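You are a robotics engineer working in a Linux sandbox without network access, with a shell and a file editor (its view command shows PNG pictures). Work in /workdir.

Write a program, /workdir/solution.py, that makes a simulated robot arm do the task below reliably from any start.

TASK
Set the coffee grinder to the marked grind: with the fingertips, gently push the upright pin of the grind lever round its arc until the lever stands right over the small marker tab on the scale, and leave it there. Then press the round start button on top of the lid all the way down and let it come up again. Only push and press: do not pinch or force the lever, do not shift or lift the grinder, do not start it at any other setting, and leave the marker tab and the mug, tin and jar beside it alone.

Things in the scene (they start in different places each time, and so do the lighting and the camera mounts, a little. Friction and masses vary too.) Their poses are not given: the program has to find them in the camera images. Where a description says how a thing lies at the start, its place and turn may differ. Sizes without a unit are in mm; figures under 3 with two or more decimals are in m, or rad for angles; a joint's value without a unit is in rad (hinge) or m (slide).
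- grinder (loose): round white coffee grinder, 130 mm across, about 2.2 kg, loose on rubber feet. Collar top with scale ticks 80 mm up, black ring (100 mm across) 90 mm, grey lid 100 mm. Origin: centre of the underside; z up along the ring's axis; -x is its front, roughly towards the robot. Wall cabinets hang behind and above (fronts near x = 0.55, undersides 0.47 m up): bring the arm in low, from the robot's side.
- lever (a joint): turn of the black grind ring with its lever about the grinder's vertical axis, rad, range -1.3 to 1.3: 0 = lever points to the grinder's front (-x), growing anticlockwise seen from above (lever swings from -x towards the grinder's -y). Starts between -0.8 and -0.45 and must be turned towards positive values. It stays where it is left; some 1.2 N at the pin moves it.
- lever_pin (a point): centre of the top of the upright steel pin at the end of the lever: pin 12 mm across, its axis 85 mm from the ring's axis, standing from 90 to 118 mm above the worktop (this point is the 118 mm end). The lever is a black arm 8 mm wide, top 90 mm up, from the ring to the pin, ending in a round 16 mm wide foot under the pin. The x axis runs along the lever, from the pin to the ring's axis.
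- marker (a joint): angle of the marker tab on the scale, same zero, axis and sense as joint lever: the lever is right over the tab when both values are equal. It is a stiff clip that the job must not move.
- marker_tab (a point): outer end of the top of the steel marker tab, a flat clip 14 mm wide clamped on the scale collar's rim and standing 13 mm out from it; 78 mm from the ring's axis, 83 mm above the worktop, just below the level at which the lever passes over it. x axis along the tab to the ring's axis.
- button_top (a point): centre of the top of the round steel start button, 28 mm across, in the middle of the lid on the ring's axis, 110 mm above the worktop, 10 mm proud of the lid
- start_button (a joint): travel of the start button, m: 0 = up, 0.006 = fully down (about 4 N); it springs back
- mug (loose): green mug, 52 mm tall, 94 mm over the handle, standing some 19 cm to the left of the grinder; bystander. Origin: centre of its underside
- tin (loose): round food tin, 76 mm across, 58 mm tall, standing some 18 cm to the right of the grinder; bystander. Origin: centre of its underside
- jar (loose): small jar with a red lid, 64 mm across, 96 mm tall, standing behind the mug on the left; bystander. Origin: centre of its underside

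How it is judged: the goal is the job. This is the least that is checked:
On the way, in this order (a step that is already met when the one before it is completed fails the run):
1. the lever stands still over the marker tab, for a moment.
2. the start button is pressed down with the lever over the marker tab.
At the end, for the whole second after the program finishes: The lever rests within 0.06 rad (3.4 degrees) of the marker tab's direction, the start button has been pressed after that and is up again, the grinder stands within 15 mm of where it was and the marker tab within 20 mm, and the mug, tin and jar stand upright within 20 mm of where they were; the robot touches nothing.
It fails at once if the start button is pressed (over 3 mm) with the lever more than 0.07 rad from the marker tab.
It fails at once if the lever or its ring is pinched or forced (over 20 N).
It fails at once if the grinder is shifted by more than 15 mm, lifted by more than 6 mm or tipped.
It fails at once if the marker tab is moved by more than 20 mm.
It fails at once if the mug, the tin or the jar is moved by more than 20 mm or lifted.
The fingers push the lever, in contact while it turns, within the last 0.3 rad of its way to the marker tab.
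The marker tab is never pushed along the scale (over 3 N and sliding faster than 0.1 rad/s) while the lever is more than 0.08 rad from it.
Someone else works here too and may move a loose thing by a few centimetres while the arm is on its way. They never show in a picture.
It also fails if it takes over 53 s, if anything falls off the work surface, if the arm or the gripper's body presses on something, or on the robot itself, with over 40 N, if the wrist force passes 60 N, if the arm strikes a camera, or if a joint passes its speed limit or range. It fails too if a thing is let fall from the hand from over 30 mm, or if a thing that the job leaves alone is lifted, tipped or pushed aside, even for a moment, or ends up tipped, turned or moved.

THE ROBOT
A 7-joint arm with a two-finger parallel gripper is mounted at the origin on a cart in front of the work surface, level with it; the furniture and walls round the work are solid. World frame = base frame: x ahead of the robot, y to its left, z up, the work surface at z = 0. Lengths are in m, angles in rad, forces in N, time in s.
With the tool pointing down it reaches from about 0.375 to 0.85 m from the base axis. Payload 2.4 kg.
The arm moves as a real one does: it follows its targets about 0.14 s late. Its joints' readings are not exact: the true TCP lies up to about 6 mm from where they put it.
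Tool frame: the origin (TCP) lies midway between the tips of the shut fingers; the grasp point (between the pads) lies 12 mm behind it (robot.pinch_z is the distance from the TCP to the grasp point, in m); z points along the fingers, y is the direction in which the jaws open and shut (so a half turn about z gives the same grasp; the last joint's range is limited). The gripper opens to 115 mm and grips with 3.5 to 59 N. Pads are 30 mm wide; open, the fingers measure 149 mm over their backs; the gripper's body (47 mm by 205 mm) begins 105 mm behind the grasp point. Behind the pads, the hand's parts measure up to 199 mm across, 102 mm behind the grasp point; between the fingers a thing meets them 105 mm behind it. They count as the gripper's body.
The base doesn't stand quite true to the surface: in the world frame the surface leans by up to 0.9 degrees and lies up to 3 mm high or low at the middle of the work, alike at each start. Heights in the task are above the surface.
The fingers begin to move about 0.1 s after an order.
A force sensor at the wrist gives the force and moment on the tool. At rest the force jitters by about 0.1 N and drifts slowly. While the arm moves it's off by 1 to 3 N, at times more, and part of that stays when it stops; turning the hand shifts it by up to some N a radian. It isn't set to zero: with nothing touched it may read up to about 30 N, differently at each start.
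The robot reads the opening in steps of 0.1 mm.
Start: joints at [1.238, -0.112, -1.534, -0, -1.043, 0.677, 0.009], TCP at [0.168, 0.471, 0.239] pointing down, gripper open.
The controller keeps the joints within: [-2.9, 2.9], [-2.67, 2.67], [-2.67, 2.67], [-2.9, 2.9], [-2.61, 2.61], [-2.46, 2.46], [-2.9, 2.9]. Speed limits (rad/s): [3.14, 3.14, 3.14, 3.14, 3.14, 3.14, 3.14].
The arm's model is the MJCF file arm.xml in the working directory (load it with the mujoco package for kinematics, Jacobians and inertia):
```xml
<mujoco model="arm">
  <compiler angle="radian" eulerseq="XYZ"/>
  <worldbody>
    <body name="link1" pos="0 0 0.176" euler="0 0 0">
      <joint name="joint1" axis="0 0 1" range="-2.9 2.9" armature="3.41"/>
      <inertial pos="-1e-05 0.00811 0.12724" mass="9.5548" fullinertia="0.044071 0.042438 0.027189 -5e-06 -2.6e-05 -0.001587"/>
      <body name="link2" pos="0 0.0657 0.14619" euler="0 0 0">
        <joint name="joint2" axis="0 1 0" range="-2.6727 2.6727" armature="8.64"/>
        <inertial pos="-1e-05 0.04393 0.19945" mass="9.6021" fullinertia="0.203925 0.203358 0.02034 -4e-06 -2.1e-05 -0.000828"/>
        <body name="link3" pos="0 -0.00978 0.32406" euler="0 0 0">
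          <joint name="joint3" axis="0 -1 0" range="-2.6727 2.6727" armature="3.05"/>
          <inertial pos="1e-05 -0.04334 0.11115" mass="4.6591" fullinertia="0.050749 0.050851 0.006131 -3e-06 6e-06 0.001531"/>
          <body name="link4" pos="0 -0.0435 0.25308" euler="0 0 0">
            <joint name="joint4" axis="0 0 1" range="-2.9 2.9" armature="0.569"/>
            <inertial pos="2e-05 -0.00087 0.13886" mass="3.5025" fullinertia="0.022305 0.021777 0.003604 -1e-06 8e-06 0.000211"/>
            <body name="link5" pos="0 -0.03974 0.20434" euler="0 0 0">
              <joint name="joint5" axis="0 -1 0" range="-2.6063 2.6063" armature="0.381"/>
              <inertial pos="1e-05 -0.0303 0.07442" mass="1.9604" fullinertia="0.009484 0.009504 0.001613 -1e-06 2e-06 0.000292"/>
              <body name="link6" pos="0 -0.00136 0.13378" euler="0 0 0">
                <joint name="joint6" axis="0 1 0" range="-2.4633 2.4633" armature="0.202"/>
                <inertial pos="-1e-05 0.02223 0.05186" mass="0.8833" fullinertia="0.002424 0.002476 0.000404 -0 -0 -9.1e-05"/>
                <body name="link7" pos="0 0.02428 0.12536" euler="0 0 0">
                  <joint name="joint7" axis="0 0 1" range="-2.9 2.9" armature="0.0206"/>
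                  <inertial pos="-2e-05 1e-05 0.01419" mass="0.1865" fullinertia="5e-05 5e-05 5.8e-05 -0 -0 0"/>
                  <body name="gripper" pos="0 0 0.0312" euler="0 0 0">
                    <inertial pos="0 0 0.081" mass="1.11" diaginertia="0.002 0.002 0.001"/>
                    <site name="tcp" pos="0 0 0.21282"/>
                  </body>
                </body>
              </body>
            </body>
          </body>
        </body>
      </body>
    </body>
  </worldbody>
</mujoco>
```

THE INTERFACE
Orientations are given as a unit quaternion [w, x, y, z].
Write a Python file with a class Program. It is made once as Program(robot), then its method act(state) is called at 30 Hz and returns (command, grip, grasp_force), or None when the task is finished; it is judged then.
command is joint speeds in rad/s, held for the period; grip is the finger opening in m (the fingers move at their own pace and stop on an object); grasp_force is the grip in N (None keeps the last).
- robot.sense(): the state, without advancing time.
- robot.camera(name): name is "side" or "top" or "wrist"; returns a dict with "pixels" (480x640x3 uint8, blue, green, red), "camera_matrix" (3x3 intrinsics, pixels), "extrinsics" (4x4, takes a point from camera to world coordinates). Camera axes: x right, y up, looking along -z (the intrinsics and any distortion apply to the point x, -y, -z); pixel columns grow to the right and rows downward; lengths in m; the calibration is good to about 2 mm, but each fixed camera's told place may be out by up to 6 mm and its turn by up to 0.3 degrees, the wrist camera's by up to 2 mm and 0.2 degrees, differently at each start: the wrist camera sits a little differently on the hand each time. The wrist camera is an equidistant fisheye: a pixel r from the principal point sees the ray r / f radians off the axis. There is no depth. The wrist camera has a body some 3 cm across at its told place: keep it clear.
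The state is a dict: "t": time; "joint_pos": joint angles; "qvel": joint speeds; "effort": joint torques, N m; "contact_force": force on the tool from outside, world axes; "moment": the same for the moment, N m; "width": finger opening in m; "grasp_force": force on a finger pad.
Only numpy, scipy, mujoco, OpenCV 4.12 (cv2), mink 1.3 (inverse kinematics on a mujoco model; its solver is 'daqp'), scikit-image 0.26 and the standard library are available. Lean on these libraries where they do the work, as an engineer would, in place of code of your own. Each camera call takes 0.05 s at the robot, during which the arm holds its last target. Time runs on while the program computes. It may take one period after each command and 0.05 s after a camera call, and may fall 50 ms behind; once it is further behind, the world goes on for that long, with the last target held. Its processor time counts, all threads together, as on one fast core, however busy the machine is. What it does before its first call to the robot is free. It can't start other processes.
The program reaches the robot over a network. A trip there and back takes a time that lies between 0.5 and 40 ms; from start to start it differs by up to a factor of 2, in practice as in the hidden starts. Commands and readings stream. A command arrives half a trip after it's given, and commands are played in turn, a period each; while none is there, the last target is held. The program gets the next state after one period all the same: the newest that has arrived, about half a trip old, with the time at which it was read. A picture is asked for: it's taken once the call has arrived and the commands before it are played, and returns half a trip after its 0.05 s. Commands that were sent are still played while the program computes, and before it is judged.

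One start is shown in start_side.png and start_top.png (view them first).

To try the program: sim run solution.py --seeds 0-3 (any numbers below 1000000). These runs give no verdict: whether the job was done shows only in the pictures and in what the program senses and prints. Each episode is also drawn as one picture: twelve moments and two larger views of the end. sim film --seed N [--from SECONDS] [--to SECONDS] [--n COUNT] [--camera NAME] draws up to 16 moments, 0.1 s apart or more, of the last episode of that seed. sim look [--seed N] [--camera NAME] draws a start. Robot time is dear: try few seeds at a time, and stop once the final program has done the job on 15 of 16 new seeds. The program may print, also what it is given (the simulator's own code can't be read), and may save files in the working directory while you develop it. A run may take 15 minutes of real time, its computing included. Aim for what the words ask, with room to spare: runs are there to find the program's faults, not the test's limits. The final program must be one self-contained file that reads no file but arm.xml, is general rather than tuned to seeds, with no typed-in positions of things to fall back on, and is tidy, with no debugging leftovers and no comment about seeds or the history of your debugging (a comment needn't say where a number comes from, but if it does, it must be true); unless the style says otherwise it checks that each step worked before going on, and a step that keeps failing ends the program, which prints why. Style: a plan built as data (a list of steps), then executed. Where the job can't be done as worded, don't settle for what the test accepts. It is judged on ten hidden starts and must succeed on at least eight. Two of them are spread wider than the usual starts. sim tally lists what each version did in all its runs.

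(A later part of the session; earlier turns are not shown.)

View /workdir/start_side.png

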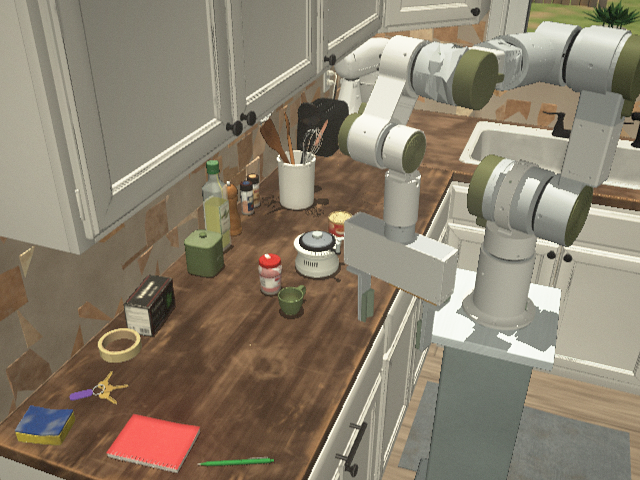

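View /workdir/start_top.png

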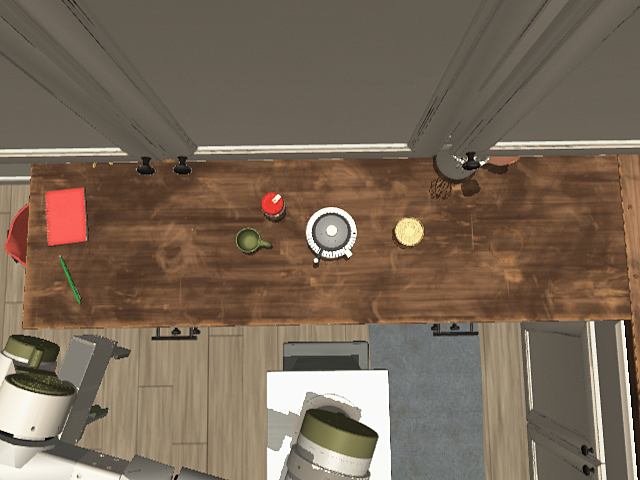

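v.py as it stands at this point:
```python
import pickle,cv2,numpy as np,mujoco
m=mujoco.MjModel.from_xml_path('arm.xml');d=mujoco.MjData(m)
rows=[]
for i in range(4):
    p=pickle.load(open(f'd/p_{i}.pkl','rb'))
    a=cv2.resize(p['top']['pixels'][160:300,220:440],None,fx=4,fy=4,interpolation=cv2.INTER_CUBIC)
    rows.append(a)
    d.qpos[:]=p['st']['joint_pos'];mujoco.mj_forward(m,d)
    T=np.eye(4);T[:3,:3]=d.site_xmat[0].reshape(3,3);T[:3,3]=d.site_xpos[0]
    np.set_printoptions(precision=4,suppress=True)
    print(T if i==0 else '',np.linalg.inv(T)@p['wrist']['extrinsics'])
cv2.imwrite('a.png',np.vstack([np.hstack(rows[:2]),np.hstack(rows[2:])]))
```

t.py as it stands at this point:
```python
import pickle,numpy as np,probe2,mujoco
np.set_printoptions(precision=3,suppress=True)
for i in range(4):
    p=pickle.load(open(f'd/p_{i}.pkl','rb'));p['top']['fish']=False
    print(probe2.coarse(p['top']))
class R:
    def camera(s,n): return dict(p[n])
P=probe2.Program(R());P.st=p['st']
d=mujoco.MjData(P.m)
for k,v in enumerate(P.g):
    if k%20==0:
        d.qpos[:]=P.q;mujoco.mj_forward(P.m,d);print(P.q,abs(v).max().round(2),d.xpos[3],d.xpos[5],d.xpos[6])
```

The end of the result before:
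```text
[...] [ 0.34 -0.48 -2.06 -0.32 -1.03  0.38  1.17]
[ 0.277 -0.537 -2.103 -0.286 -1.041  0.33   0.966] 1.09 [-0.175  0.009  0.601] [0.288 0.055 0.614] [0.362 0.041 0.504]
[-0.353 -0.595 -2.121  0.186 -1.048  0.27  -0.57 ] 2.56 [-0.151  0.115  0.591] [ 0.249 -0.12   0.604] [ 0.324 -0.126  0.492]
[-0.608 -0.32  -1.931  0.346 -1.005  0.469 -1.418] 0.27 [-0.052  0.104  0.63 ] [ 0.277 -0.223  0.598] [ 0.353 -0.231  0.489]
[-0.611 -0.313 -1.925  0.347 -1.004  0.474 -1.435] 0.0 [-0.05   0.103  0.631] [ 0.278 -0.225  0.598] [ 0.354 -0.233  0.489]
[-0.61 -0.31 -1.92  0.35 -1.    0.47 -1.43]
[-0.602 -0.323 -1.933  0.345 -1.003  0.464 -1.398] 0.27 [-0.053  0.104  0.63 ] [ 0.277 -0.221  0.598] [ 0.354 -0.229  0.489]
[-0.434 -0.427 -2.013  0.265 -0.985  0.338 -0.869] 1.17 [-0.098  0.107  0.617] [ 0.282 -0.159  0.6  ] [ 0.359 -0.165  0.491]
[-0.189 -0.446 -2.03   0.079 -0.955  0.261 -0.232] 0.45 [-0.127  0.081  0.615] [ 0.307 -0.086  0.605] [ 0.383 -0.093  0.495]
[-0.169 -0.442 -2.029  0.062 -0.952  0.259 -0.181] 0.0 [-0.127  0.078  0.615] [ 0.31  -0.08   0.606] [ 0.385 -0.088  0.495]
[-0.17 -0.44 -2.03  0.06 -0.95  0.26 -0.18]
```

```bash
cd /workdir; sim run probe2.py --seeds 1-2; cat > v.py <<'E'
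import pickle,cv2,numpy as np,sys
p=pickle.load(open('d/q_0.pkl','rb'))
w=[s['pixels'] for s in p['shots'] if s['name']=='wrist'];sd=[s['pixels'] for s in p['shots'] if s['name']=='side']
cv2.imwrite('a.png',np.vstack([np.hstack(w[:3]),np.hstack(w[3:5]+sd[-1:])]))
np.set_printoptions(precision=4,suppress=True,linewidth=200)
for st,q in p['log'][::12]: print(round(st['t'],2),st['joint_pos']-q,st['contact_force'].round(1),st['width'])
E
python3 v.py; ls pics
```

View /workdir/a.png

```text
seed 1: ran (18.44 s)
  peaks (forces smoothed over 0.04 s; joint_speed as a share of its limit): {'wrist_N': 1.36, 'joint_speed': 0.91}
  printed:
    [0.498 0.026 0.   ] 0.8492636
    [ 0.12 -0.76 -2.14 -0.04 -1.15  0.27  0.12]
    [ 0.12 -0.82 -2.24 -0.04 -1.16  0.21  0.13]
    [ 0.58 -0.42 -2.03 -0.34 -1.03  0.44  1.4 ]
    [-0.44 -0.5  -2.06  0.33 -1.06  0.41 -1.25]
    [ 0.09 -0.52 -2.08 -0.03 -0.99  0.24  0.1 ]
seed 2: ran (18.46 s)
  peaks (forces smoothed over 0.04 s; joint_speed as a share of its limit): {'wrist_N': 1.37, 'joint_speed': 0.91}
  printed:
    [ 0.49  -0.052  0.   ] 0.83635134
    [-0.19 -0.78 -2.14  0.06 -1.16  0.28 -0.19]
    [-0.2  -0.83 -2.25  0.07 -1.17  0.22 -0.2 ]
    [ 0.4  -0.55 -2.11 -0.33 -1.07  0.38  1.22]
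    [-0.63 -0.4  -1.99  0.35 -1.04  0.47 -1.44]
    [-0.15 -0.53 -2.09  0.05 -0.99  0.25 -0.15]
seed 1 drawn, picture: /workdir/pics/film_6_1.png
seed 2 drawn, picture: /workdir/pics/film_6_2.png
2 run
0.0 [0. 0. 0. 0. 0. 0. 0.] [ 0.7 -4.6 -2.1] 0.115304
0.46 [-0.      0.0006 -0.0007  0.0001 -0.0003  0.0001  0.    ] [ 0.4 -4.8 -3. ] 0.11502000000000001
0.86 [ 0.0155  0.0205  0.0171  0.0029  0.006   0.01   -0.0054] [-0.4 -4.6 -3.9] 0.11502000000000001
1.26 [ 0.0625  0.0627  0.0628  0.006   0.0215  0.0299 -0.0131] [ 0.3 -3.5 -2.8] 0.11502000000000001
1.66 [0.1022 0.0593 0.0565 0.0005 0.018  0.0314 0.0005] [-0.4 -2.7 -3.2] 0.11502000000000001
2.06 [ 0.0777  0.0155  0.0267 -0.012   0.0036  0.0179  0.0114] [-0.4 -4.8 -2.2] 0.11502000000000001
2.46 [ 0.012  -0.0061  0.0119 -0.0054  0.0005  0.0035  0.0029] [ 0.5 -5.  -2.6] 0.11502000000000001
2.86 [ 0.0131  0.007   0.0224  0.0013  0.0039  0.0071 -0.0055] [ 0.5 -4.3 -2.9] 0.11502000000000001
3.26 [ 0.0553  0.037   0.0541  0.0084  0.012   0.0272 -0.0163] [ 0.9 -3.7 -3.2] 0.11502000000000001
3.66 [ 0.0838  0.0304  0.0562  0.0047  0.0043  0.0343 -0.013 ] [-0.  -4.7 -3.8] 0.11502000000000001
4.06 [ 0.0579  0.0019  0.0324 -0.0005 -0.0099  0.0224 -0.0066] [ 0.7 -4.3 -2.5] 0.11502000000000001
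4.46 [ 0.0087 -0.0057  0.0132 -0.0012 -0.001   0.0038 -0.0012] [ 0.1 -4.9 -2.6] 0.11502000000000001
4.86 [ 0.0007 -0.0058  0.0108 -0.0011  0.0021  0.0003 -0.    ] [ 0.  -4.5 -2.5] 0.11502000000000001
5.26 [ 0.0002 -0.0058  0.0106 -0.0014  0.0023  0.0003 -0.    ] [-0.  -4.5 -2.8] 0.11502000000000001
5.78 [-0.0002 -0.0039  0.014  -0.0015  0.0027  0.002  -0.0003] [-0.1 -4.5 -2.5] 0.09656
6.17 [-0.0018  0.0021  0.0235 -0.0008  0.0046  0.0074 -0.0011] [-0.1 -4.7 -2.3] 0.051262
6.58 [-0.004   0.0032  0.0274 -0.001   0.005   0.0098 -0.0015] [-0.4 -4.5 -2.1] 0.049984
6.97 [-0.001   0.0001  0.0216 -0.001   0.0034  0.0066 -0.0011] [-0.3 -4.4 -2.4] 0.049984
7.38 [-0.     -0.0045  0.0124 -0.0013  0.0025  0.0013 -0.0002] [-0.2 -4.8 -2.5] 0.049984
7.78 [ 0.0001 -0.0053  0.0107 -0.0014  0.0024  0.0003  0.    ] [ 0.  -4.7 -2.4] 0.049984
8.18 [ 0.0001 -0.0053  0.0107 -0.0014  0.0024  0.0003 -0.    ] [-0.  -4.7 -2.4] 0.049984
8.69 [-0.0227 -0.0112  0.0086  0.0144 -0.0007 -0.0018 -0.0457] [-0.  -5.  -2.7] 0.049984
9.09 [-0.0813 -0.0451 -0.01    0.0561 -0.0162 -0.0238 -0.1803] [-0.4 -5.2 -3.2] 0.049984
9.49 [-0.0671 -0.0816 -0.0338  0.0448 -0.0236 -0.0475 -0.2015] [-0.5 -4.2 -3.6] 0.049984
9.89 [-0.0232 -0.0626 -0.0312  0.0133 -0.0143 -0.0377 -0.1122] [ 0.1 -4.9 -2.4] 0.049984
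10.29 [-0.002  -0.0154 -0.0009  0.0011 -0.0021 -0.0099 -0.0173] [ 0.6 -4.9 -2.6] 0.049984
10.69 [ 0.     -0.0061  0.01   -0.0012  0.0019 -0.0005  0.    ] [-0.  -4.5 -2.5] 0.049984
11.09 [ 0.     -0.0054  0.0106 -0.0013  0.0023  0.0002  0.    ] [ 0.  -4.5 -2.6] 0.049984
11.61 [ 0.0147  0.0251  0.0321 -0.0066  0.0078  0.0207  0.0586] [-0.2 -4.2 -3.1] 0.049984
12.01 [ 0.1026  0.0894  0.0678 -0.0649  0.0258  0.0683  0.2928] [ 1.7 -5.5 -2.8] 0.049984
12.41 [ 0.2359 -0.0021  0.0114 -0.1763  0.0104  0.0059  0.4989] [-0.6 -5.1 -1.2] 0.049984
12.81 [ 0.1011 -0.0834 -0.0357 -0.0701 -0.0125 -0.0574  0.2745] [ 0.2 -4.9 -2.5] 0.049984
13.21 [ 0.0139 -0.0219 -0.0009 -0.0147 -0.0008 -0.0119  0.0403] [ 0.8 -4.8 -1.9] 0.049984
13.61 [ 0.0016 -0.0067  0.01   -0.0031  0.0021 -0.0001  0.0003] [ 0.6 -4.9 -2.6] 0.049984
14.01 [ 0.0001 -0.0055  0.0106 -0.0016  0.0023  0.0002  0.    ] [ 0.5 -4.8 -2.6] 0.049984
14.53 [-0.0126  0.0027  0.0162  0.0034  0.0014  0.0101 -0.0335] [ 0.2 -4.5 -2.6] 0.031524
14.93 [-0.0573  0.0194  0.0297  0.0295 -0.0034  0.0354 -0.1473] [ 0.2 -5.6 -2.8] 0.00042600000000000005
15.32 [-0.0964  0.0001  0.0183  0.0682 -0.0109  0.0334 -0.2254] [ 0.3 -5.1 -3.5] 0.00042600000000000005
15.72 [-0.0672 -0.0258 -0.0005  0.0578 -0.0103  0.0083 -0.1595] [-0.4 -4.4 -3.9] 0.00042600000000000005
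16.12 [-0.0122 -0.0119  0.0063  0.013  -0.0005  0.0023 -0.0268] [-0.2 -4.9 -3. ] 0.00042600000000000005
16.52 [-0.0008 -0.0059  0.0103 -0.0004  0.0022  0.0011 -0.0001] [-0.1 -4.8 -2.7] 0.00042600000000000005
16.93 [ 0.0001 -0.0054  0.0106 -0.0012  0.0023  0.0004  0.    ] [ 0.  -4.7 -2.6] 0.00042600000000000005
film_6_1.png
film_6_2.png
look_1.png
```

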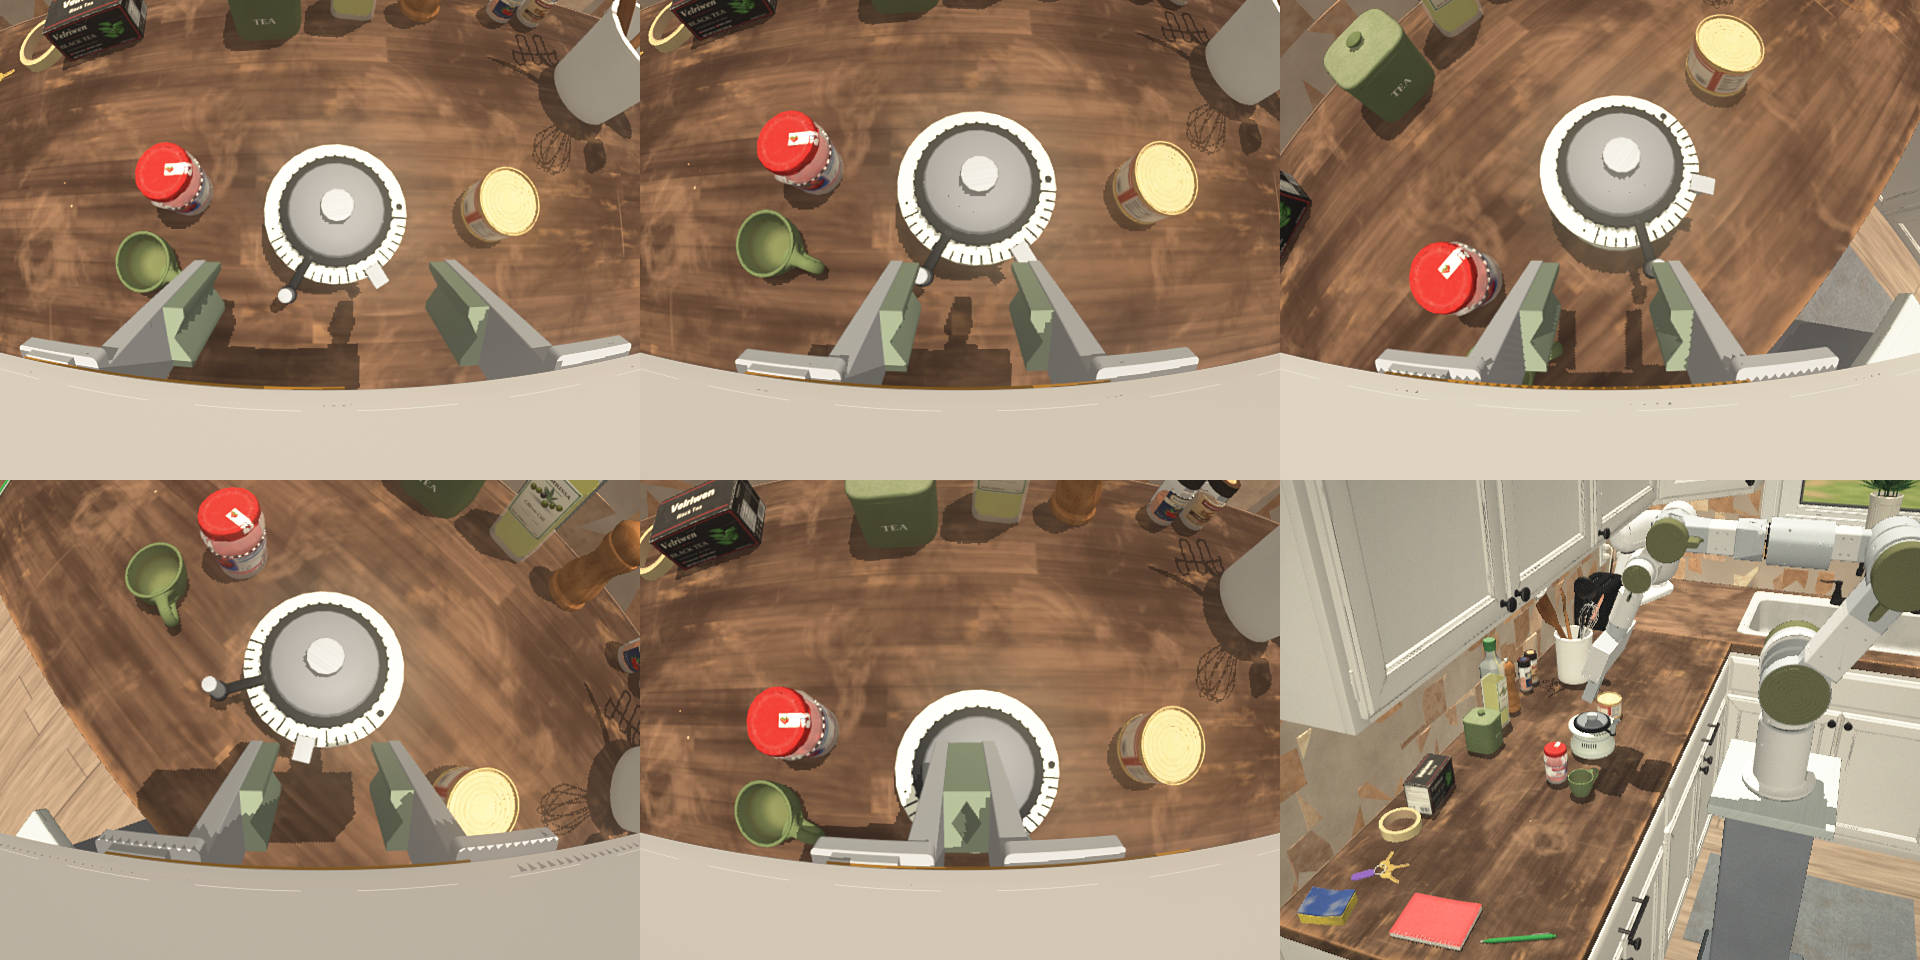

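```bash
cd /workdir; cat > solution.py <<'E'
"""Set a coffee grinder's lever over its marker tab, then press its start button.

The top camera finds the grinder roughly and the wrist camera measures it. The open
jaws straddle the lever's pin and one fingertip pushes it round, with a look after
each stroke. The shut fingertips then press the button until it bottoms out.

Angles about the grinder's axis are in the world frame: 0 points along -x and they
grow anticlockwise seen from above.
"""
from dataclasses import dataclass
from itertools import product

import cv2
import mink
import mujoco
import numpy as np
from scipy.ndimage import gaussian_filter1d
from scipy.optimize import least_squares
from scipy.spatial.transform import Rotation, Slerp

DT = 1 / 30
UP = np.array([0.0, 0.0, 1.0])

# The grinder: radii from its axis, heights above its underside.
COLLAR_R, COLLAR_Z = 0.065, 0.080
RING_R, LID_R = 0.050, 0.044
LEVER_HALF_WIDTH, LEVER_Z = 0.004, 0.090
PIN_ORBIT, PIN_R, FOOT_R, PIN_Z = 0.085, 0.006, 0.008, 0.118
TAB_HALF_WIDTH, TAB_END, TAB_Z = 0.007, 0.078, 0.083
BUTTON_R, BUTTON_Z, BUTTON_TRAVEL = 0.014, 0.110, 0.006

# The hand.
FULLY_OPEN, STRADDLE = 0.115, 0.060
PAD_HALF_WIDTH = 0.015
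LEAN = 0.35                 # the wrist leans away from the wall cabinets
MAX_YAW = 0.75              # so that the lean keeps a good part along -x
VIEW_Z, HOVER_Z, PUSH_Z = 0.175, 0.140, 0.102   # TCP heights above the underside

# Motion and tolerances.
JOINT_SPEED = 1.8
TRAVEL_SPEED, NEAR_SPEED, PUSH_SPEED, PRESS_SPEED = 0.22, 0.05, 0.025, 0.004
BUMP_FORCE = 8.0            # well above the lever's friction plus the sensor's error
BOTTOM_FORCE = 7.5          # well above the button's spring
AIM_TOLERANCE, SET_TOLERANCE = 0.012, 0.03      # lever to tab, rad
MOVED_TOLERANCE = 0.004
SEARCH_ANGLES = np.arange(-1.7, 1.7, 0.004)
ATTEMPTS = 3


class StepFailed(Exception):
    """A step did not do what it should; the message says why."""


def radial(angle):
    return np.stack([-np.cos(angle), -np.sin(angle), 0 * angle], axis=-1)


def tangent(angle):
    return radial(angle + np.pi / 2)


# ---------------------------------------------------------------------- vision

@dataclass
class Grinder:
    origin: np.ndarray
    lever: float = 0.0
    tab: float = 0.0

    @property
    def gap(self):
        """How far the lever still has to turn."""
        return self.tab - self.lever


class Picture:
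    """A camera picture that can be read at world points."""

    def __init__(self, shot, fisheye):
        self.pose, self.matrix = shot["extrinsics"], shot["camera_matrix"]
        self.fisheye = fisheye
        # The weakest colour channel is high on white and steel, low on wood and black.
        self.whiteness = shot["pixels"].min(axis=2).astype(np.float32)

    def project(self, points):
        ray = (points - self.pose[:3, 3]) @ self.pose[:3, :3] * [1, -1, -1]
        if self.fisheye:
            off_axis = np.maximum(np.hypot(ray[..., 0], ray[..., 1]), 1e-9)
            scale = np.arctan2(off_axis, ray[..., 2]) / off_axis
        else:
            scale = 1 / ray[..., 2]
        return ray[..., :2] * scale[..., None] * np.diag(self.matrix)[:2] + self.matrix[:2, 2]

    def read(self, points):
        """Whiteness at a 2-D array of world points; NaN where they are hidden."""
        pixels = self.project(points).astype(np.float32)
        return cv2.remap(self.whiteness, pixels, None, cv2.INTER_LINEAR, borderValue=np.nan)

    def hide(self, points):
        """Mark what lies behind the convex hull of some world points as hidden."""
        hull = cv2.convexHull(self.project(points).round().astype(np.int32))
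        self.whiteness[cv2.fillConvexPoly(np.zeros(self.whiteness.shape, np.uint8), hull, 1) > 0] = np.nan


def find_grinder(picture, x_range, y_range):
    """Rough origin, from matching the grinder's concentric rings in a plan view."""
    cell, half = 0.002, 36
    x, y = np.meshgrid(np.arange(*x_range, cell), np.arange(*y_range, cell), indexing="ij")
    plan = picture.read(np.dstack([x, y, np.full_like(x, (COLLAR_Z + LEVER_Z) / 2)]))
    plan = np.nan_to_num(plan, nan=np.nanmean(plan))
    radius = cell * np.hypot(*np.mgrid[-half:half + 1, -half:half + 1])
    rings = np.select([radius < r for r in (BUTTON_R, LID_R, RING_R, COLLAR_R)],
                      [0.8, 0.5, 0.1, 1.0], 0.2).astype(np.float32)
    _, match, _, (col, row) = cv2.minMaxLoc(cv2.matchTemplate(plan, rings, cv2.TM_CCOEFF_NORMED))
    if match < 0.45:
        raise StepFailed(f"no grinder in the picture (best match {match:.2f})")
    return np.array([x[row + half, 0], y[0, col + half], 0.0])


def fit_collar(picture, origin):
    """Origin in all three axes, from the outline of the white collar."""
    spokes = radial(np.linspace(-np.pi, np.pi, 180, endpoint=False))
    eye = picture.pose[:3, 3]
    for reach in (0.009, 0.004):
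        radii = COLLAR_R + np.arange(-reach, reach, 0.0002)
        centre = origin + COLLAR_Z * UP
        profile = picture.read(centre + spokes[:, None] * radii[:, None])
        drop = np.nan_to_num(-gaussian_filter1d(profile, 3, axis=1, order=1, mode="nearest"))
        strength = drop.max(axis=1)
        clear = (strength > 0.4 * np.percentile(strength, 80)) & np.isfinite(profile).all(axis=1)
        if clear.sum() < 60:
            raise StepFailed("too little of the grinder's collar is in view")
        rays = (centre + spokes * radii[drop.argmax(axis=1), None] - eye)[clear]

        def misfit(c):
            rim = eye + rays * (c[2] - eye[2]) / rays[:, 2:]
            return np.linalg.norm(rim - c, axis=1) - COLLAR_R

        fit = least_squares(misfit, centre, loss="cauchy", f_scale=0.0005, x_scale=0.001, gtol=None)
        origin = fit.x - COLLAR_Z * UP
    if np.sum(np.abs(fit.fun) < 0.001) < 60:
        raise StepFailed("the grinder's collar does not fit a circle")
    return origin


def read_strips(picture, origin, height, radii, offsets):
    """Whiteness of a radial strip at each search angle, as [angle, radius, offset]."""
    along, across = (g.reshape(1, -1, 1) for g in np.meshgrid(radii, offsets, indexing="ij"))
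    points = (origin + height * UP + along * radial(SEARCH_ANGLES)[:, None]
              + across * tangent(SEARCH_ANGLES)[:, None])
    return picture.read(points).reshape(-1, len(radii), len(offsets))


def best_angle(score, least, name):
    """Middle of the highest peak of a score over the search angles."""
    score = gaussian_filter1d(score, 2)
    peak = score.argmax()
    if score[peak] < least:
        raise StepFailed(f"cannot see the {name} (score {score[peak]:.2f})")
    weight = np.clip(score - 0.8 * score[peak], 0, None)
    weight[np.abs(SEARCH_ANGLES - SEARCH_ANGLES[peak]) > 0.1] = 0
    return float(np.average(SEARCH_ANGLES, weights=weight))


def find_lever(picture, origin):
    """The lever is the one wide black bar across the white collar."""
    strips = read_strips(picture, origin, LEVER_Z - 0.002, np.linspace(0.053, 0.061, 9),
                         np.linspace(-LEVER_HALF_WIDTH, LEVER_HALF_WIDTH, 17))
    black, white = np.nanpercentile(strips, [1.5, 70])
    darkness = np.clip((white - strips) / (white - black + 1) * 2 - 1, 0, 1)
    return best_angle(np.nan_to_num(darkness).mean(axis=(1, 2)), 0.5, "lever")


def find_tab(picture, origin, lever):
    """The tab is the pale patch outside the collar that is not part of the lever."""
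    out, side = radial(lever), tangent(lever)
    width = LEVER_HALF_WIDTH + 0.001
    picture.hide(origin + np.array([r * out + s * side + z * UP for r, s, z in product(
        (RING_R, PIN_ORBIT), (-width, width), (TAB_Z, LEVER_Z))]))
    foot = origin + PIN_ORBIT * out + FOOT_R * radial(np.linspace(-np.pi, np.pi, 16))
    picture.hide(np.vstack([foot + TAB_Z * UP, foot + PIN_Z * UP]))
    strips = read_strips(picture, origin, TAB_Z, np.linspace(COLLAR_R + 0.003, TAB_END - 0.002, 9),
                         np.linspace(-TAB_HALF_WIDTH, TAB_HALF_WIDTH, 29))
    wood, steel = np.nanpercentile(strips, [50, 99.5])
    if steel < 1.4 * wood:
        raise StepFailed("nothing pale stands out from the collar")
    paleness = np.clip((strips - wood) / (steel - wood) * 3 - 1, -0.5, 1)
    return best_angle(np.nan_to_num(paleness).mean(axis=(1, 2)), 0.12, "marker tab")


def hide_fingers(picture, position, rotation, width):
    """Leave the two fingers, which thicken towards the palm, out of a wrist picture."""
    for side in (-1, 1):
        corners = [(x, side * (width / 2 + y), z)
                   for z, thickness in ((0.001, 0.016), (-0.11, 0.032))
                   for x in (-PAD_HALF_WIDTH - 0.002, PAD_HALF_WIDTH + 0.002)
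                   for y in (-0.003, thickness)]
        picture.hide(position + rotation.apply(corners))


def locate(picture, near):
    """The grinder's origin, looked for within some centimetres of a guess."""
    x, y = near[:2]
    return fit_collar(picture, find_grinder(picture, (x - 0.16, x + 0.16), (y - 0.16, y + 0.16)))
E
cat > t.py <<'E'
import pickle,numpy as np,mujoco,cv2,time
from solution import *
import solution as S
np.set_printoptions(precision=4,suppress=True)
m=mujoco.MjModel.from_xml_path('arm.xml');d=mujoco.MjData(m)
ims=[]
for i in range(2):
    p=pickle.load(open(f'd/q_{i}.pkl','rb'))
    o=find_grinder(Picture(p['shots'][0],False),(.25,.8),(-.45,.45));print(o)
    for s,w in zip([s for s in p['shots'] if s['name']=='wrist'],(.115,.05,.05,.05,0)):
        t=time.time()
        d.qpos[:]=s['q'];mujoco.mj_forward(m,d)
        P=Picture(s,True);hide_fingers(P,d.site_xpos[0],Rotation.from_matrix(d.site_xmat[0].reshape(3,3)),w)
        im=s['pixels'].copy()
        def dr(pts,c):
            for u in P.project(pts): cv2.circle(im,tuple(int(a) for a in (u+.5)*2),1,c,-1)
        im=cv2.resize(im,None,fx=2,fy=2,interpolation=cv2.INTER_CUBIC)
        try:
            c=locate(P,o);print(c,end=' ')
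            a=np.linspace(0,6.28,40)
            dr(c+COLLAR_Z*UP+COLLAR_R*radial(a),(0,0,255));dr(c+BUTTON_Z*UP+BUTTON_R*radial(a),(0,0,255))
            l=find_lever(P,c);print(l,end=' ');dr(c+PIN_Z*UP+PIN_ORBIT*radial(l)+PIN_R*radial(a[::3]),(0,255,0))
            tb=find_tab(P,c,l);print(tb,time.time()-t);dr(c+TAB_Z*UP+np.array([r*radial(tb)+k*tangent(tb) for r in np.linspace(.065,.078,5) for k in (-.007,.007)]),(255,0,0))
        except StepFailed as e: print(e)
        mk=cv2.resize(np.isnan(P.whiteness).astype(np.uint8),None,fx=2,fy=2)>0
        im[mk]=im[mk]*.7+[60,0,60]
        ims.append(im[180:700,420:900])
cv2.imwrite('a.png',np.vstack([np.hstack(ims[:5]),np.hstack(ims[5:])]))
E
python3 t.py
```

View /workdir/a.png

```text
[0.498 0.026 0.   ]
[ 0.4979  0.0162 -0.0068] -0.5174790961359025 0.5602755476845145 0.0878148078918457
[ 0.4982  0.0164 -0.0069] -0.5151316082955681 1.0479289737161799 0.058147430419921875
[ 0.5004  0.0165 -0.0057] -0.5165291720856025 0.5597659246444967 0.06260108947753906
[ 0.4974  0.0165 -0.0065] -0.5028535163020131 0.5644955850589639 0.0587615966796875
[ 0.4977  0.0162 -0.0067] cannot see the lever (score 0.25)
[ 0.49  -0.052  0.   ]
[ 0.4801 -0.0584 -0.0078] -0.7447163655040393 0.49177890163337756 0.056368350982666016
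[ 0.4803 -0.0581 -0.0081] -0.7502450745404036 cannot see the marker tab (score 0.10)
[ 0.481  -0.0576 -0.0066] -0.7618420822367807 0.4821669897745696 0.06211566925048828
[ 0.4815 -0.058  -0.0073] -0.7306786486409084 0.49059633225449784 0.05853772163391113
[ 0.48   -0.0582 -0.0078] 1.6425309308336975 nothing pale stands out from the collar
```

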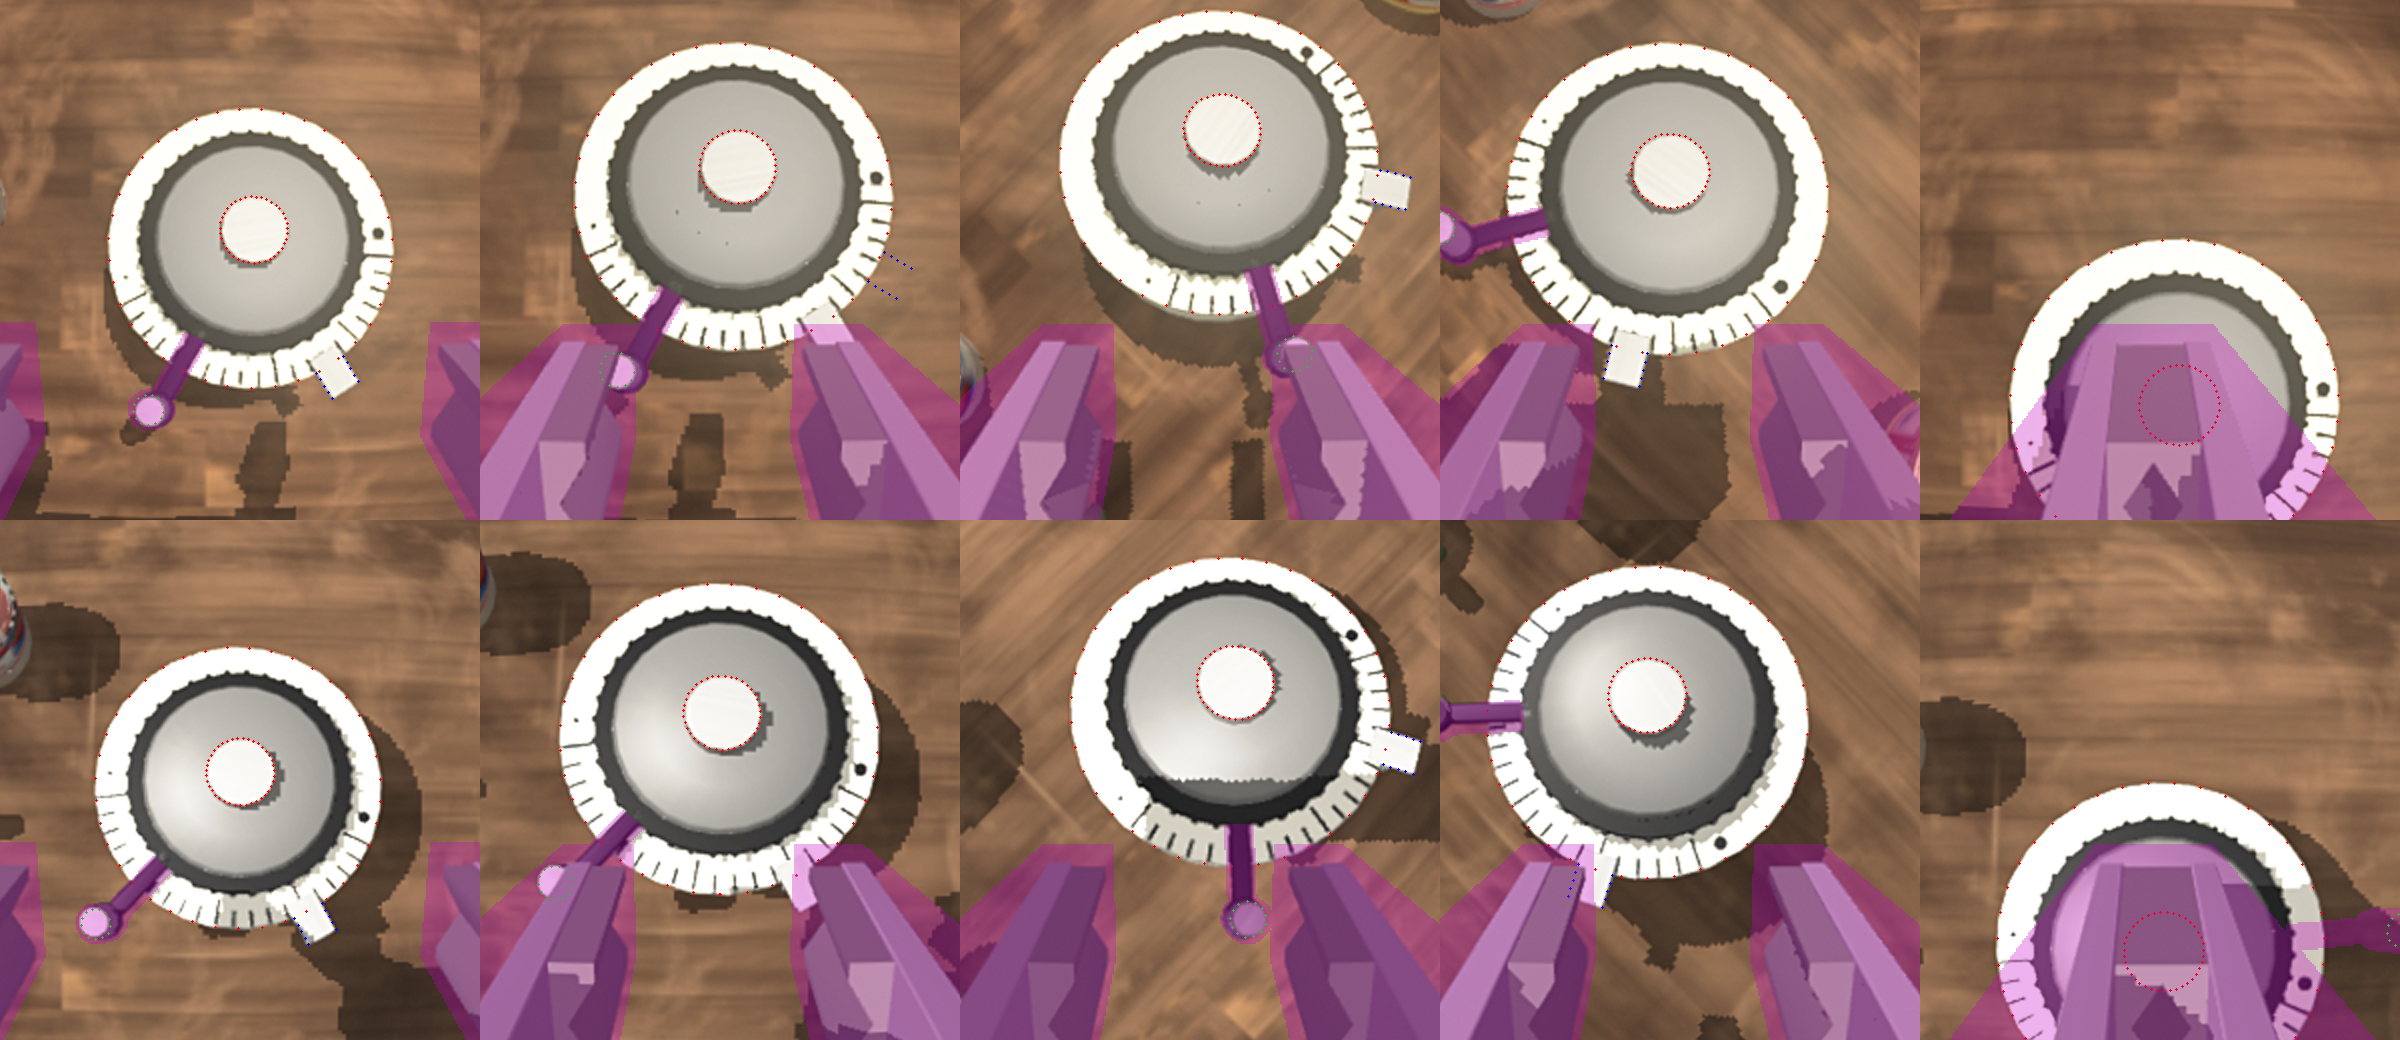

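```bash
cd /workdir; python3 - <<'E'
s=open('solution.py').read()
def rep(a,b):
    global s
    assert a in s,a
    s=s.replace(a,b)
rep('''        # The weakest colour channel is high on white and steel, low on wood and black.
        self.whiteness = shot["pixels"].min(axis=2).astype(np.float32)
''','''        # Brightness less colourfulness: high on white and steel, low on wood and black.
        blue, green, red = cv2.split(shot["pixels"].astype(np.float32))
        weakest = np.minimum(np.minimum(blue, green), red)
        strongest = np.maximum(np.maximum(blue, green), red)
        self.whiteness = np.maximum(2 * weakest - strongest, 0)
''')
rep('''        clear = (strength > 0.4 * np.percentile(strength, 80)) & np.isfinite(profile).all(axis=1)
''','''        clear = (strength > 0.4 * np.percentile(strength, 80)) & np.isfinite(profile).all(axis=1)
        clear &= spokes @ (eye - centre) < COLLAR_R     # elsewhere the side wall shows too
''')
rep("LEVER_Z - 0.002,","LEVER_Z - 0.003,")
rep('''    wood, steel = np.nanpercentile(strips, [50, 99.5])
    if steel < 1.4 * wood:
''','''    wood, steel = np.nanpercentile(strips, [50, 99.5])
    white = np.nanmedian(read_strips(picture, origin, COLLAR_Z, [(RING_R + COLLAR_R) / 2], [0.0]))
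    if steel - wood < 0.25 * (white - wood):
''')
rep("0.115, 0.060","0.115, 0.050")
s+='''

# ---------------------------------------------------------------------- motion

def hand_rotation(angle):
    """Jaws along the tangent at this angle, the wrist leaning outwards from the grinder."""
    return Rotation.from_euler("ZY", [np.clip(angle, -MAX_YAW, MAX_YAW), np.pi - LEAN])


class Arm:
    """Cartesian moves as generators that yield one joint-speed command per period."""

    def __init__(self):
        model = mujoco.MjModel.from_xml_path("arm.xml")
        self.target, self.reading = mink.Configuration(model), mink.Configuration(model)
        self.tool_task = mink.FrameTask("tcp", "site", position_cost=1.0, orientation_cost=0.3)
        speeds = {model.joint(i).name: JOINT_SPEED for i in range(model.njnt)}
        self.limits = [mink.ConfigurationLimit(model), mink.VelocityLimit(model, speeds)]
        self.state = None
        self.opening = FULLY_OPEN

    @staticmethod
    def _pose(configuration):
        pose = configuration.get_transform_frame_to_world("tcp", "site")
        return pose.translation(), Rotation.from_matrix(pose.rotation().as_matrix())

    def target_pose(self):
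        return self._pose(self.target)

    def measured_pose(self):
        self.reading.update(self.state["joint_pos"])
        return self._pose(self.reading)

    def synchronise(self):
        """Take the joint readings as the controller's target; only valid at rest."""
        self.target.update(self.state["joint_pos"])

    def towards(self, position, rotation):
        self.tool_task.set_target(mink.SE3.from_rotation_and_translation(
            mink.SO3.from_matrix(rotation.as_matrix()), position))
        speed = mink.solve_ik(self.target, [self.tool_task], DT, "daqp", 1e-5, limits=self.limits)
        self.target.integrate_inplace(speed, DT)
        return speed

    def hold(self, seconds):
        """Stand still; returns the mean force on the tool."""
        forces = []
        for _ in range(round(seconds / DT)):
            yield np.zeros(7)
            forces.append(self.state["contact_force"])
        return np.mean(forces, axis=0)

    def settle(self):
        """Wait for the arm and the fingers to catch up with their targets."""
        yield from self.hold(0.25)
        for _ in range(round(2.0 / DT)):
            if np.abs(self.state["qvel"]).max() < 0.01 and abs(self.state["width"] - self.opening) < 0.003:
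                return
            yield np.zeros(7)
        raise StepFailed("the arm or the fingers do not reach their target")

    def follow(self, path, seconds, max_force):
        """Run along path(0..1) -> (position, rotation), stopping at an unexpected force."""
        rest_force = self.state["contact_force"]
        periods = max(round(seconds / DT), 8)
        for i in range(1, periods + 1):
            force = np.linalg.norm(self.state["contact_force"] - rest_force)
            if force > max_force:
                raise StepFailed(f"unexpected force of {force:.0f} N")
            yield self.towards(*path((1 - np.cos(np.pi * i / periods)) / 2))
        if np.linalg.norm(self.target_pose()[0] - path(1.0)[0]) > 0.002:
            raise StepFailed("the pose is out of reach")

    def move(self, position, rotation, speed, max_force=BUMP_FORCE):
        start, start_rotation = self.target_pose()
        turn = Slerp([0, 1], Rotation.concatenate([start_rotation, rotation]))
        seconds = max(np.linalg.norm(position - start) / speed,
                      (rotation * start_rotation.inv()).magnitude() / TURN_SPEED)
        yield from self.follow(lambda u: (start + u * (position - start), turn(u)),
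                               seconds + 0.2, max_force)

    def rise_to(self, height):
        position, rotation = self.target_pose()
        if position[2] < height - 0.001:
            yield from self.move(np.append(position[:2], height), rotation, NEAR_SPEED, np.inf)


# ------------------------------------------------------------------------ task

@dataclass
class Step:
    name: str
    action: Callable        # a generator function; raises StepFailed if its check fails
    retry_from: str         # where the plan resumes after a failure


class Program:
    def __init__(self, robot):
        self.robot = robot
        self.arm = Arm()
        self.grinder = None
        self.sense = 1.0        # the way the lever has to turn
        self.reach = 0.0        # the lever angle at which the pushing pad stands
        self.plan = [
            Step("find the grinder", self.find, "find the grinder"),
            Step("survey the scale", self.survey, "survey the scale"),
            Step("straddle the pin", self.straddle, "survey the scale"),
            Step("push the lever", self.push, "survey the scale"),
            Step("let go of the pin", self.let_go, "survey the scale"),
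            Step("check the setting", self.check_setting, "survey the scale"),
            Step("aim at the button", self.aim_at_button, "check the setting"),
            Step("press the button", self.press, "check the setting"),
            Step("withdraw", self.withdraw, "withdraw"),
        ]
        self.commands = self.execute()

    def act(self, state):
        self.arm.state = state
        speed = next(self.commands, None)
        return None if speed is None else (speed, self.arm.opening, GRIP_FORCE)

    def execute(self):
        names = [step.name for step in self.plan]
        failures = Counter()
        index = 0
        self.arm.synchronise()
        while index < len(self.plan):
            step = self.plan[index]
            try:
                yield from step.action()
                index += 1
            except StepFailed as why:
                print(f"'{step.name}' failed: {why}")
                failures[step.name] += 1
                if self.grinder is not None:
                    yield from self.arm.rise_to(self.grinder.origin[2] + HOVER_Z)
                if failures[step.name] == ATTEMPTS:
                    print(f"Giving up: '{step.name}' failed {ATTEMPTS} times.")
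                    return
                index = names.index(step.retry_from)
        print(f"Done: lever {abs(self.grinder.gap):.3f} rad from the tab, button pressed and released.")

    # Looking.

    def look(self):
        """Locate the grinder from the wrist; returns the picture and how far it seems to have moved."""
        yield from self.arm.settle()
        picture = Picture(self.robot.camera("wrist"), fisheye=True)
        hide_fingers(picture, *self.arm.measured_pose(), self.arm.state["width"])
        origin = locate(picture, self.grinder.origin)
        moved = np.linalg.norm((origin - self.grinder.origin)[:2])
        self.grinder.origin = origin
        if moved > MOVED_TOLERANCE:
            self.grinder.tab = None
        return picture, moved

    def look_at_lever(self):
        """Update the lever's angle on a grinder that has stayed where it was surveyed."""
        picture, moved = yield from self.look()
        if moved > MOVED_TOLERANCE:
            raise StepFailed(f"the grinder has moved by {1000 * moved:.0f} mm")
        self.grinder.lever = find_lever(picture, self.grinder.origin)

    def view_scale(self, angle):
        """Measure lever and tab through the wide open jaws, the camera above this angle."""
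        grinder = self.grinder
        self.arm.opening = FULLY_OPEN
        for _ in range(ATTEMPTS):
            position = grinder.origin + VIEW_R * radial(angle) + VIEW_Z * UP
            yield from self.arm.move(position, hand_rotation(angle), TRAVEL_SPEED, TRAVEL_FORCE)
            picture, moved = yield from self.look()
            self.arm.synchronise()
            if moved < 0.02:
                grinder.lever = find_lever(picture, grinder.origin)
                if grinder.tab is None:
                    grinder.tab = find_tab(picture, grinder.origin, grinder.lever)
                return
        raise StepFailed("the grinder keeps moving")

    # Poses.

    def pushing_pose(self, angle, height=PUSH_Z):
        """The hand's pose with its pushing pad against a pin at this angle."""
        rotation = hand_rotation(angle)
        pin = self.grinder.origin + PIN_ORBIT * radial(angle) + height * UP
        along_jaws = tangent(np.clip(angle, -MAX_YAW, MAX_YAW))
        return pin + self.sense * (STRADDLE / 2 - PIN_R) * along_jaws, rotation

    def pressing_pose(self, clearance):
        """The hand's pose with the lower edge of its leaning tips this far above the button."""
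        rotation = hand_rotation(0.0)
        edge = self.grinder.origin + (BUTTON_Z + clearance) * UP
        return edge - rotation.apply([PAD_HALF_WIDTH, 0, 0]), rotation

    def sweep(self, turn):
        """Carry the pushing pad along the pin's arc."""
        start = self.reach
        self.reach += turn
        nominal, _ = self.pushing_pose(start)
        offset = self.arm.target_pose()[0] - nominal

        def path(u):
            position, rotation = self.pushing_pose(start + u * turn)
            return position + offset, rotation

        yield from self.arm.follow(path, abs(turn) * PIN_ORBIT / PUSH_SPEED + 0.2, BUMP_FORCE)

    # Steps.

    def find(self):
        yield from self.arm.hold(0.1)
        picture = Picture(self.robot.camera("top"), fisheye=False)
        self.grinder = Grinder(find_grinder(picture, *WORK_AREA))

    def survey(self):
        self.grinder.tab = None
        yield from self.view_scale(0.0)

    def straddle(self):
        self.sense = np.copysign(1.0, self.grinder.gap)
        self.reach = self.grinder.lever - self.sense * PIN_CLEARANCE
        self.arm.opening = STRADDLE
        yield from self.arm.move(*self.pushing_pose(self.reach, HOVER_Z), TRAVEL_SPEED / 2)
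        yield from self.look_at_lever()
        self.reach = self.grinder.lever - self.sense * PIN_CLEARANCE
        yield from self.arm.move(*self.pushing_pose(self.reach), NEAR_SPEED)
        yield from self.look_at_lever()

    def push(self):
        """No stroke is longer than the gap seen before it, so the lever cannot be overrun."""
        for _ in range(MAX_STROKES):
            left = self.sense * self.grinder.gap
            if left < AIM_TOLERANCE:
                return
            stop_short = 0.08 if left > 0.3 else 0.03 if left > 0.1 else 0.0
            yield from self.sweep(self.sense * (left - stop_short))
            yield from self.look_at_lever()
            if self.sense * (self.reach - self.grinder.lever) > MAX_LAG:
                raise StepFailed("the lever does not follow the finger")
        raise StepFailed(f"the lever is still {self.grinder.gap:.3f} rad from the tab")

    def let_go(self):
        position, rotation = self.pushing_pose(self.grinder.lever - self.sense * PIN_CLEARANCE)
        yield from self.arm.move(position, rotation, PUSH_SPEED)
        yield from self.arm.rise_to(self.grinder.origin[2] + HOVER_Z)

    def check_setting(self):
        yield from self.view_scale(self.grinder.lever)
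        self.setting_error = abs(self.grinder.gap)
        if self.setting_error > SET_TOLERANCE:
            raise StepFailed(f"the lever is {self.grinder.gap:.3f} rad from the tab")

    def aim_at_button(self):
        self.arm.opening = 0.0
        for clearance, speed in ((0.025, TRAVEL_SPEED / 2), (PRESS_START, NEAR_SPEED)):
            yield from self.arm.move(*self.pressing_pose(clearance), speed)
            _, moved = yield from self.look()
            if moved > MOVED_TOLERANCE:
                raise StepFailed(f"the grinder has moved by {1000 * moved:.0f} mm")

    def press(self):
        """Creep down until the force shows the button's end stop, then come up again."""
        rest_force = yield from self.arm.hold(0.2)
        position, rotation = self.arm.target_pose()
        top = self.pressing_pose(0.0)[0][2]
        while self.arm.state["contact_force"][2] - rest_force[2] < BOTTOM_FORCE:
            position = position - PRESS_SPEED * DT * UP
            if position[2] < top - BUTTON_TRAVEL - 0.007:
                raise StepFailed("the fingertips meet no end stop")
            yield self.arm.towards(position, rotation)
        yield from self.arm.hold(0.3)
        depth = top - self.arm.measured_pose()[0][2]
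        if depth < BUTTON_TRAVEL / 2:
            raise StepFailed(f"the fingertips were stopped after {1000 * depth:.1f} mm")
        yield from self.arm.rise_to(top + 0.02)

    def withdraw(self):
        position = self.grinder.origin + VIEW_R * radial(0.0) + VIEW_Z * UP
        yield from self.arm.move(position, hand_rotation(0.0), TRAVEL_SPEED / 2)
        yield from self.arm.settle()
'''
rep("from dataclasses import dataclass\nfrom itertools import product\n","from collections import Counter\nfrom dataclasses import dataclass\nfrom itertools import product\nfrom typing import Callable, Optional\n")
rep("    tab: float = 0.0\n","    tab: Optional[float] = None     # None until it is seen, and again once the grinder moves\n")
rep("lever {abs(self.grinder.gap):.3f} rad from the tab, button","lever {self.setting_error:.3f} rad from the tab, button")
rep("        self.plan = [","        self.setting_error = None\n        self.plan = [")
a=s.index("# Motion and tolerances.");b=s.index("class StepFailed")
s=s[:a]+'''VIEW_R = 0.070              # TCP's distance from the axis when viewing the scale
PIN_CLEARANCE = 0.10        # between pad and pin when going down or up, rad of the arc
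PRESS_START = 0.005         # height above the button from which the tips creep down

# Speeds and forces.
JOINT_SPEED, TURN_SPEED = 2.0, 0.6
TRAVEL_SPEED, NEAR_SPEED, PUSH_SPEED, PRESS_SPEED = 0.20, 0.04, 0.025, 0.004
GRIP_FORCE = 20.0
TRAVEL_FORCE = 15.0
BUMP_FORCE = 8.0            # well above the lever's friction plus the sensor's error
BOTTOM_FORCE = 7.5          # well above the button's spring

# Searching and checking.
WORK_AREA = (0.25, 0.80), (-0.50, 0.50)         # x and y ranges in front of the robot
SEARCH_ANGLES = np.arange(-1.7, 1.7, 0.004)
AIM_TOLERANCE, SET_TOLERANCE = 0.010, 0.030     # lever to tab, rad
MAX_LAG = 0.15                                  # lever behind the pad, rad
MOVED_TOLERANCE = 0.004
MAX_STROKES, ATTEMPTS = 8, 3


'''+s[b:]
s=s.replace("underside\n\nVIEW_R","underside\nVIEW_R")
open('solution.py','w').write(s)
E
cat > mkdev.sh <<'E'
cat solution.py - > dev.py <<'X'

import pickle, os, time
_P=Program
class Rec:
    def __init__(s,r): s.r=r; s.shots=[]
    def camera(s,n):
        d=s.r.camera(n); s.shots.append(dict(d,name=n,st=s.p.arm.state)); return d
class Program(_P):
    def __init__(s,robot):
        r=Rec(robot); r.p=s; super().__init__(r); s.log=[]; s.n=0; s.cur=''
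        for st in s.plan:
            def w(a=st.action,n=st.name):
                s.cur=n
                yield from a()
            st.action=w
    def act(s,st):
        out=super().act(st)
        s.log.append(dict(st=st,step=s.cur,tgt=s.arm.target_pose()[0].copy(),pos=s.arm.measured_pose()[0].copy()))
        if len(s.robot.shots)>s.n:
            s.n=len(s.robot.shots); g=s.grinder
            if g:
                s.robot.shots[-1]['g']=(g.origin.copy(),g.lever,g.tab)
                print(f"{st['t']:.1f} {s.cur[:12]:12} {(g.origin*1000).round(1)} lever {g.lever:.3f} tab {g.tab and round(g.tab,3)} reach {s.reach:.3f}")
        if out is None:
            s.robot.camera('wrist')
            pickle.dump(dict(log=s.log,shots=s.robot.shots),open('d/r_%03d.pkl'%len([f for f in os.listdir('d') if f[0]=='r']),'wb'))
        return out
X
E
sh mkdev.sh; python3 t.py; sim run dev.py --seeds 0-1
```

```text
[0.498 0.026 0.   ]
[ 0.498   0.0162 -0.0074] -0.5186814809992085 0.5602987432485251 0.07613611221313477
[ 0.4984  0.0164 -0.0076] -0.5165415333272423 nothing pale stands out from the collar
[ 0.5004  0.0165 -0.006 ] -0.5151368024070895 0.5597310356772666 0.07260656356811523
[ 0.4974  0.0166 -0.0071] -0.5075103502645518 0.5651339926892582 0.07079195976257324
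[ 0.4977  0.0162 -0.0071] cannot see the lever (score 0.27)
[ 0.49  -0.052  0.   ]
[ 0.4801 -0.0584 -0.0079] -0.7461395718460003 0.4899431872756169 0.0753324031829834
[ 0.4803 -0.0581 -0.0082] -0.7534790970127831 cannot see the marker tab (score 0.06)
[ 0.4809 -0.0576 -0.0067] -0.7610869114654496 0.48277183755662284 0.06841039657592773
[ 0.4816 -0.058  -0.0076] -0.7334488952443377 0.49293325463043175 0.06972980499267578
[ 0.48   -0.0582 -0.0077] 1.6459826860153568 nothing pale stands out from the collar
seed 0: ran (25.31 s)
  peaks (forces smoothed over 0.04 s; joint_speed as a share of its limit): {'wrist_N': 10.28, 'joint_speed': 0.45}
  printed:
    0.1 survey the s [516. -64.   0.] lever 0.000 tab None reach 0.000
    3.6 straddle the [508.2 -69.2  -7.3] lever -0.800 tab 0.533 reach -0.900
    5.5 straddle the [509.3 -68.5  -6.4] lever -0.802 tab 0.533 reach -0.902
    7.0 push the lev [509.6 -68.4  -6.4] lever -0.801 tab 0.533 reach 0.352
    11.8 push the lev [508.9 -68.3  -7.3] lever 0.375 tab 0.533 reach 0.480
    12.7 push the lev [509.1 -68.4  -7.1] lever 0.511 tab 0.533 reach 0.503
    13.3 let go of th [509.1 -68.4  -7. ] lever 0.528 tab 0.533 reach 0.503
    15.7 aim at the b [508.8 -69.1  -7. ] lever 0.528 tab 0.533 reach 0.503
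    17.2 aim at the b [508.3 -69.4  -7.3] lever 0.528 tab 0.533 reach 0.503
    18.2 press the bu [508.3 -69.3  -7.1] lever 0.528 tab 0.533 reach 0.503
    Done: lever 0.006 rad from the tab, button pressed and released.
seed 1: ran (23.91 s)
  peaks (forces smoothed over 0.04 s; joint_speed as a share of its limit): {'wrist_N': 10.22, 'joint_speed': 0.42}
  printed:
    0.1 survey the s [498.  26.   0.] lever 0.000 tab None reach 0.000
    3.2 straddle the [498.1  16.2  -7.3] lever -0.518 tab 0.56 reach -0.618
    4.9 straddle the [500.   16.8  -6.3] lever -0.517 tab 0.56 reach -0.617
    6.3 push the lev [500.2  16.9  -6.2] lever -0.516 tab 0.56 reach 0.380
    10.2 push the lev [497.6  17.5  -7. ] lever 0.385 tab 0.56 reach 0.525
    11.3 push the lev [497.5  17.5  -6.9] lever 0.542 tab 0.56 reach 0.544
    11.9 let go of th [497.5  17.5  -6.9] lever 0.558 tab 0.56 reach 0.544
    14.4 aim at the b [497.3  16.7  -7.1] lever 0.554 tab 0.56 reach 0.544
    15.9 aim at the b [497.6  16.5  -6.8] lever 0.554 tab 0.56 reach 0.544
    16.9 press the bu [497.6  16.6  -6.7] lever 0.554 tab 0.56 reach 0.544
    Done: lever 0.006 rad from the tab, button pressed and released.
seed 0 drawn, picture: /workdir/pics/film_8_0.png
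seed 1 drawn, picture: /workdir/pics/film_8_1.png
2 run
```

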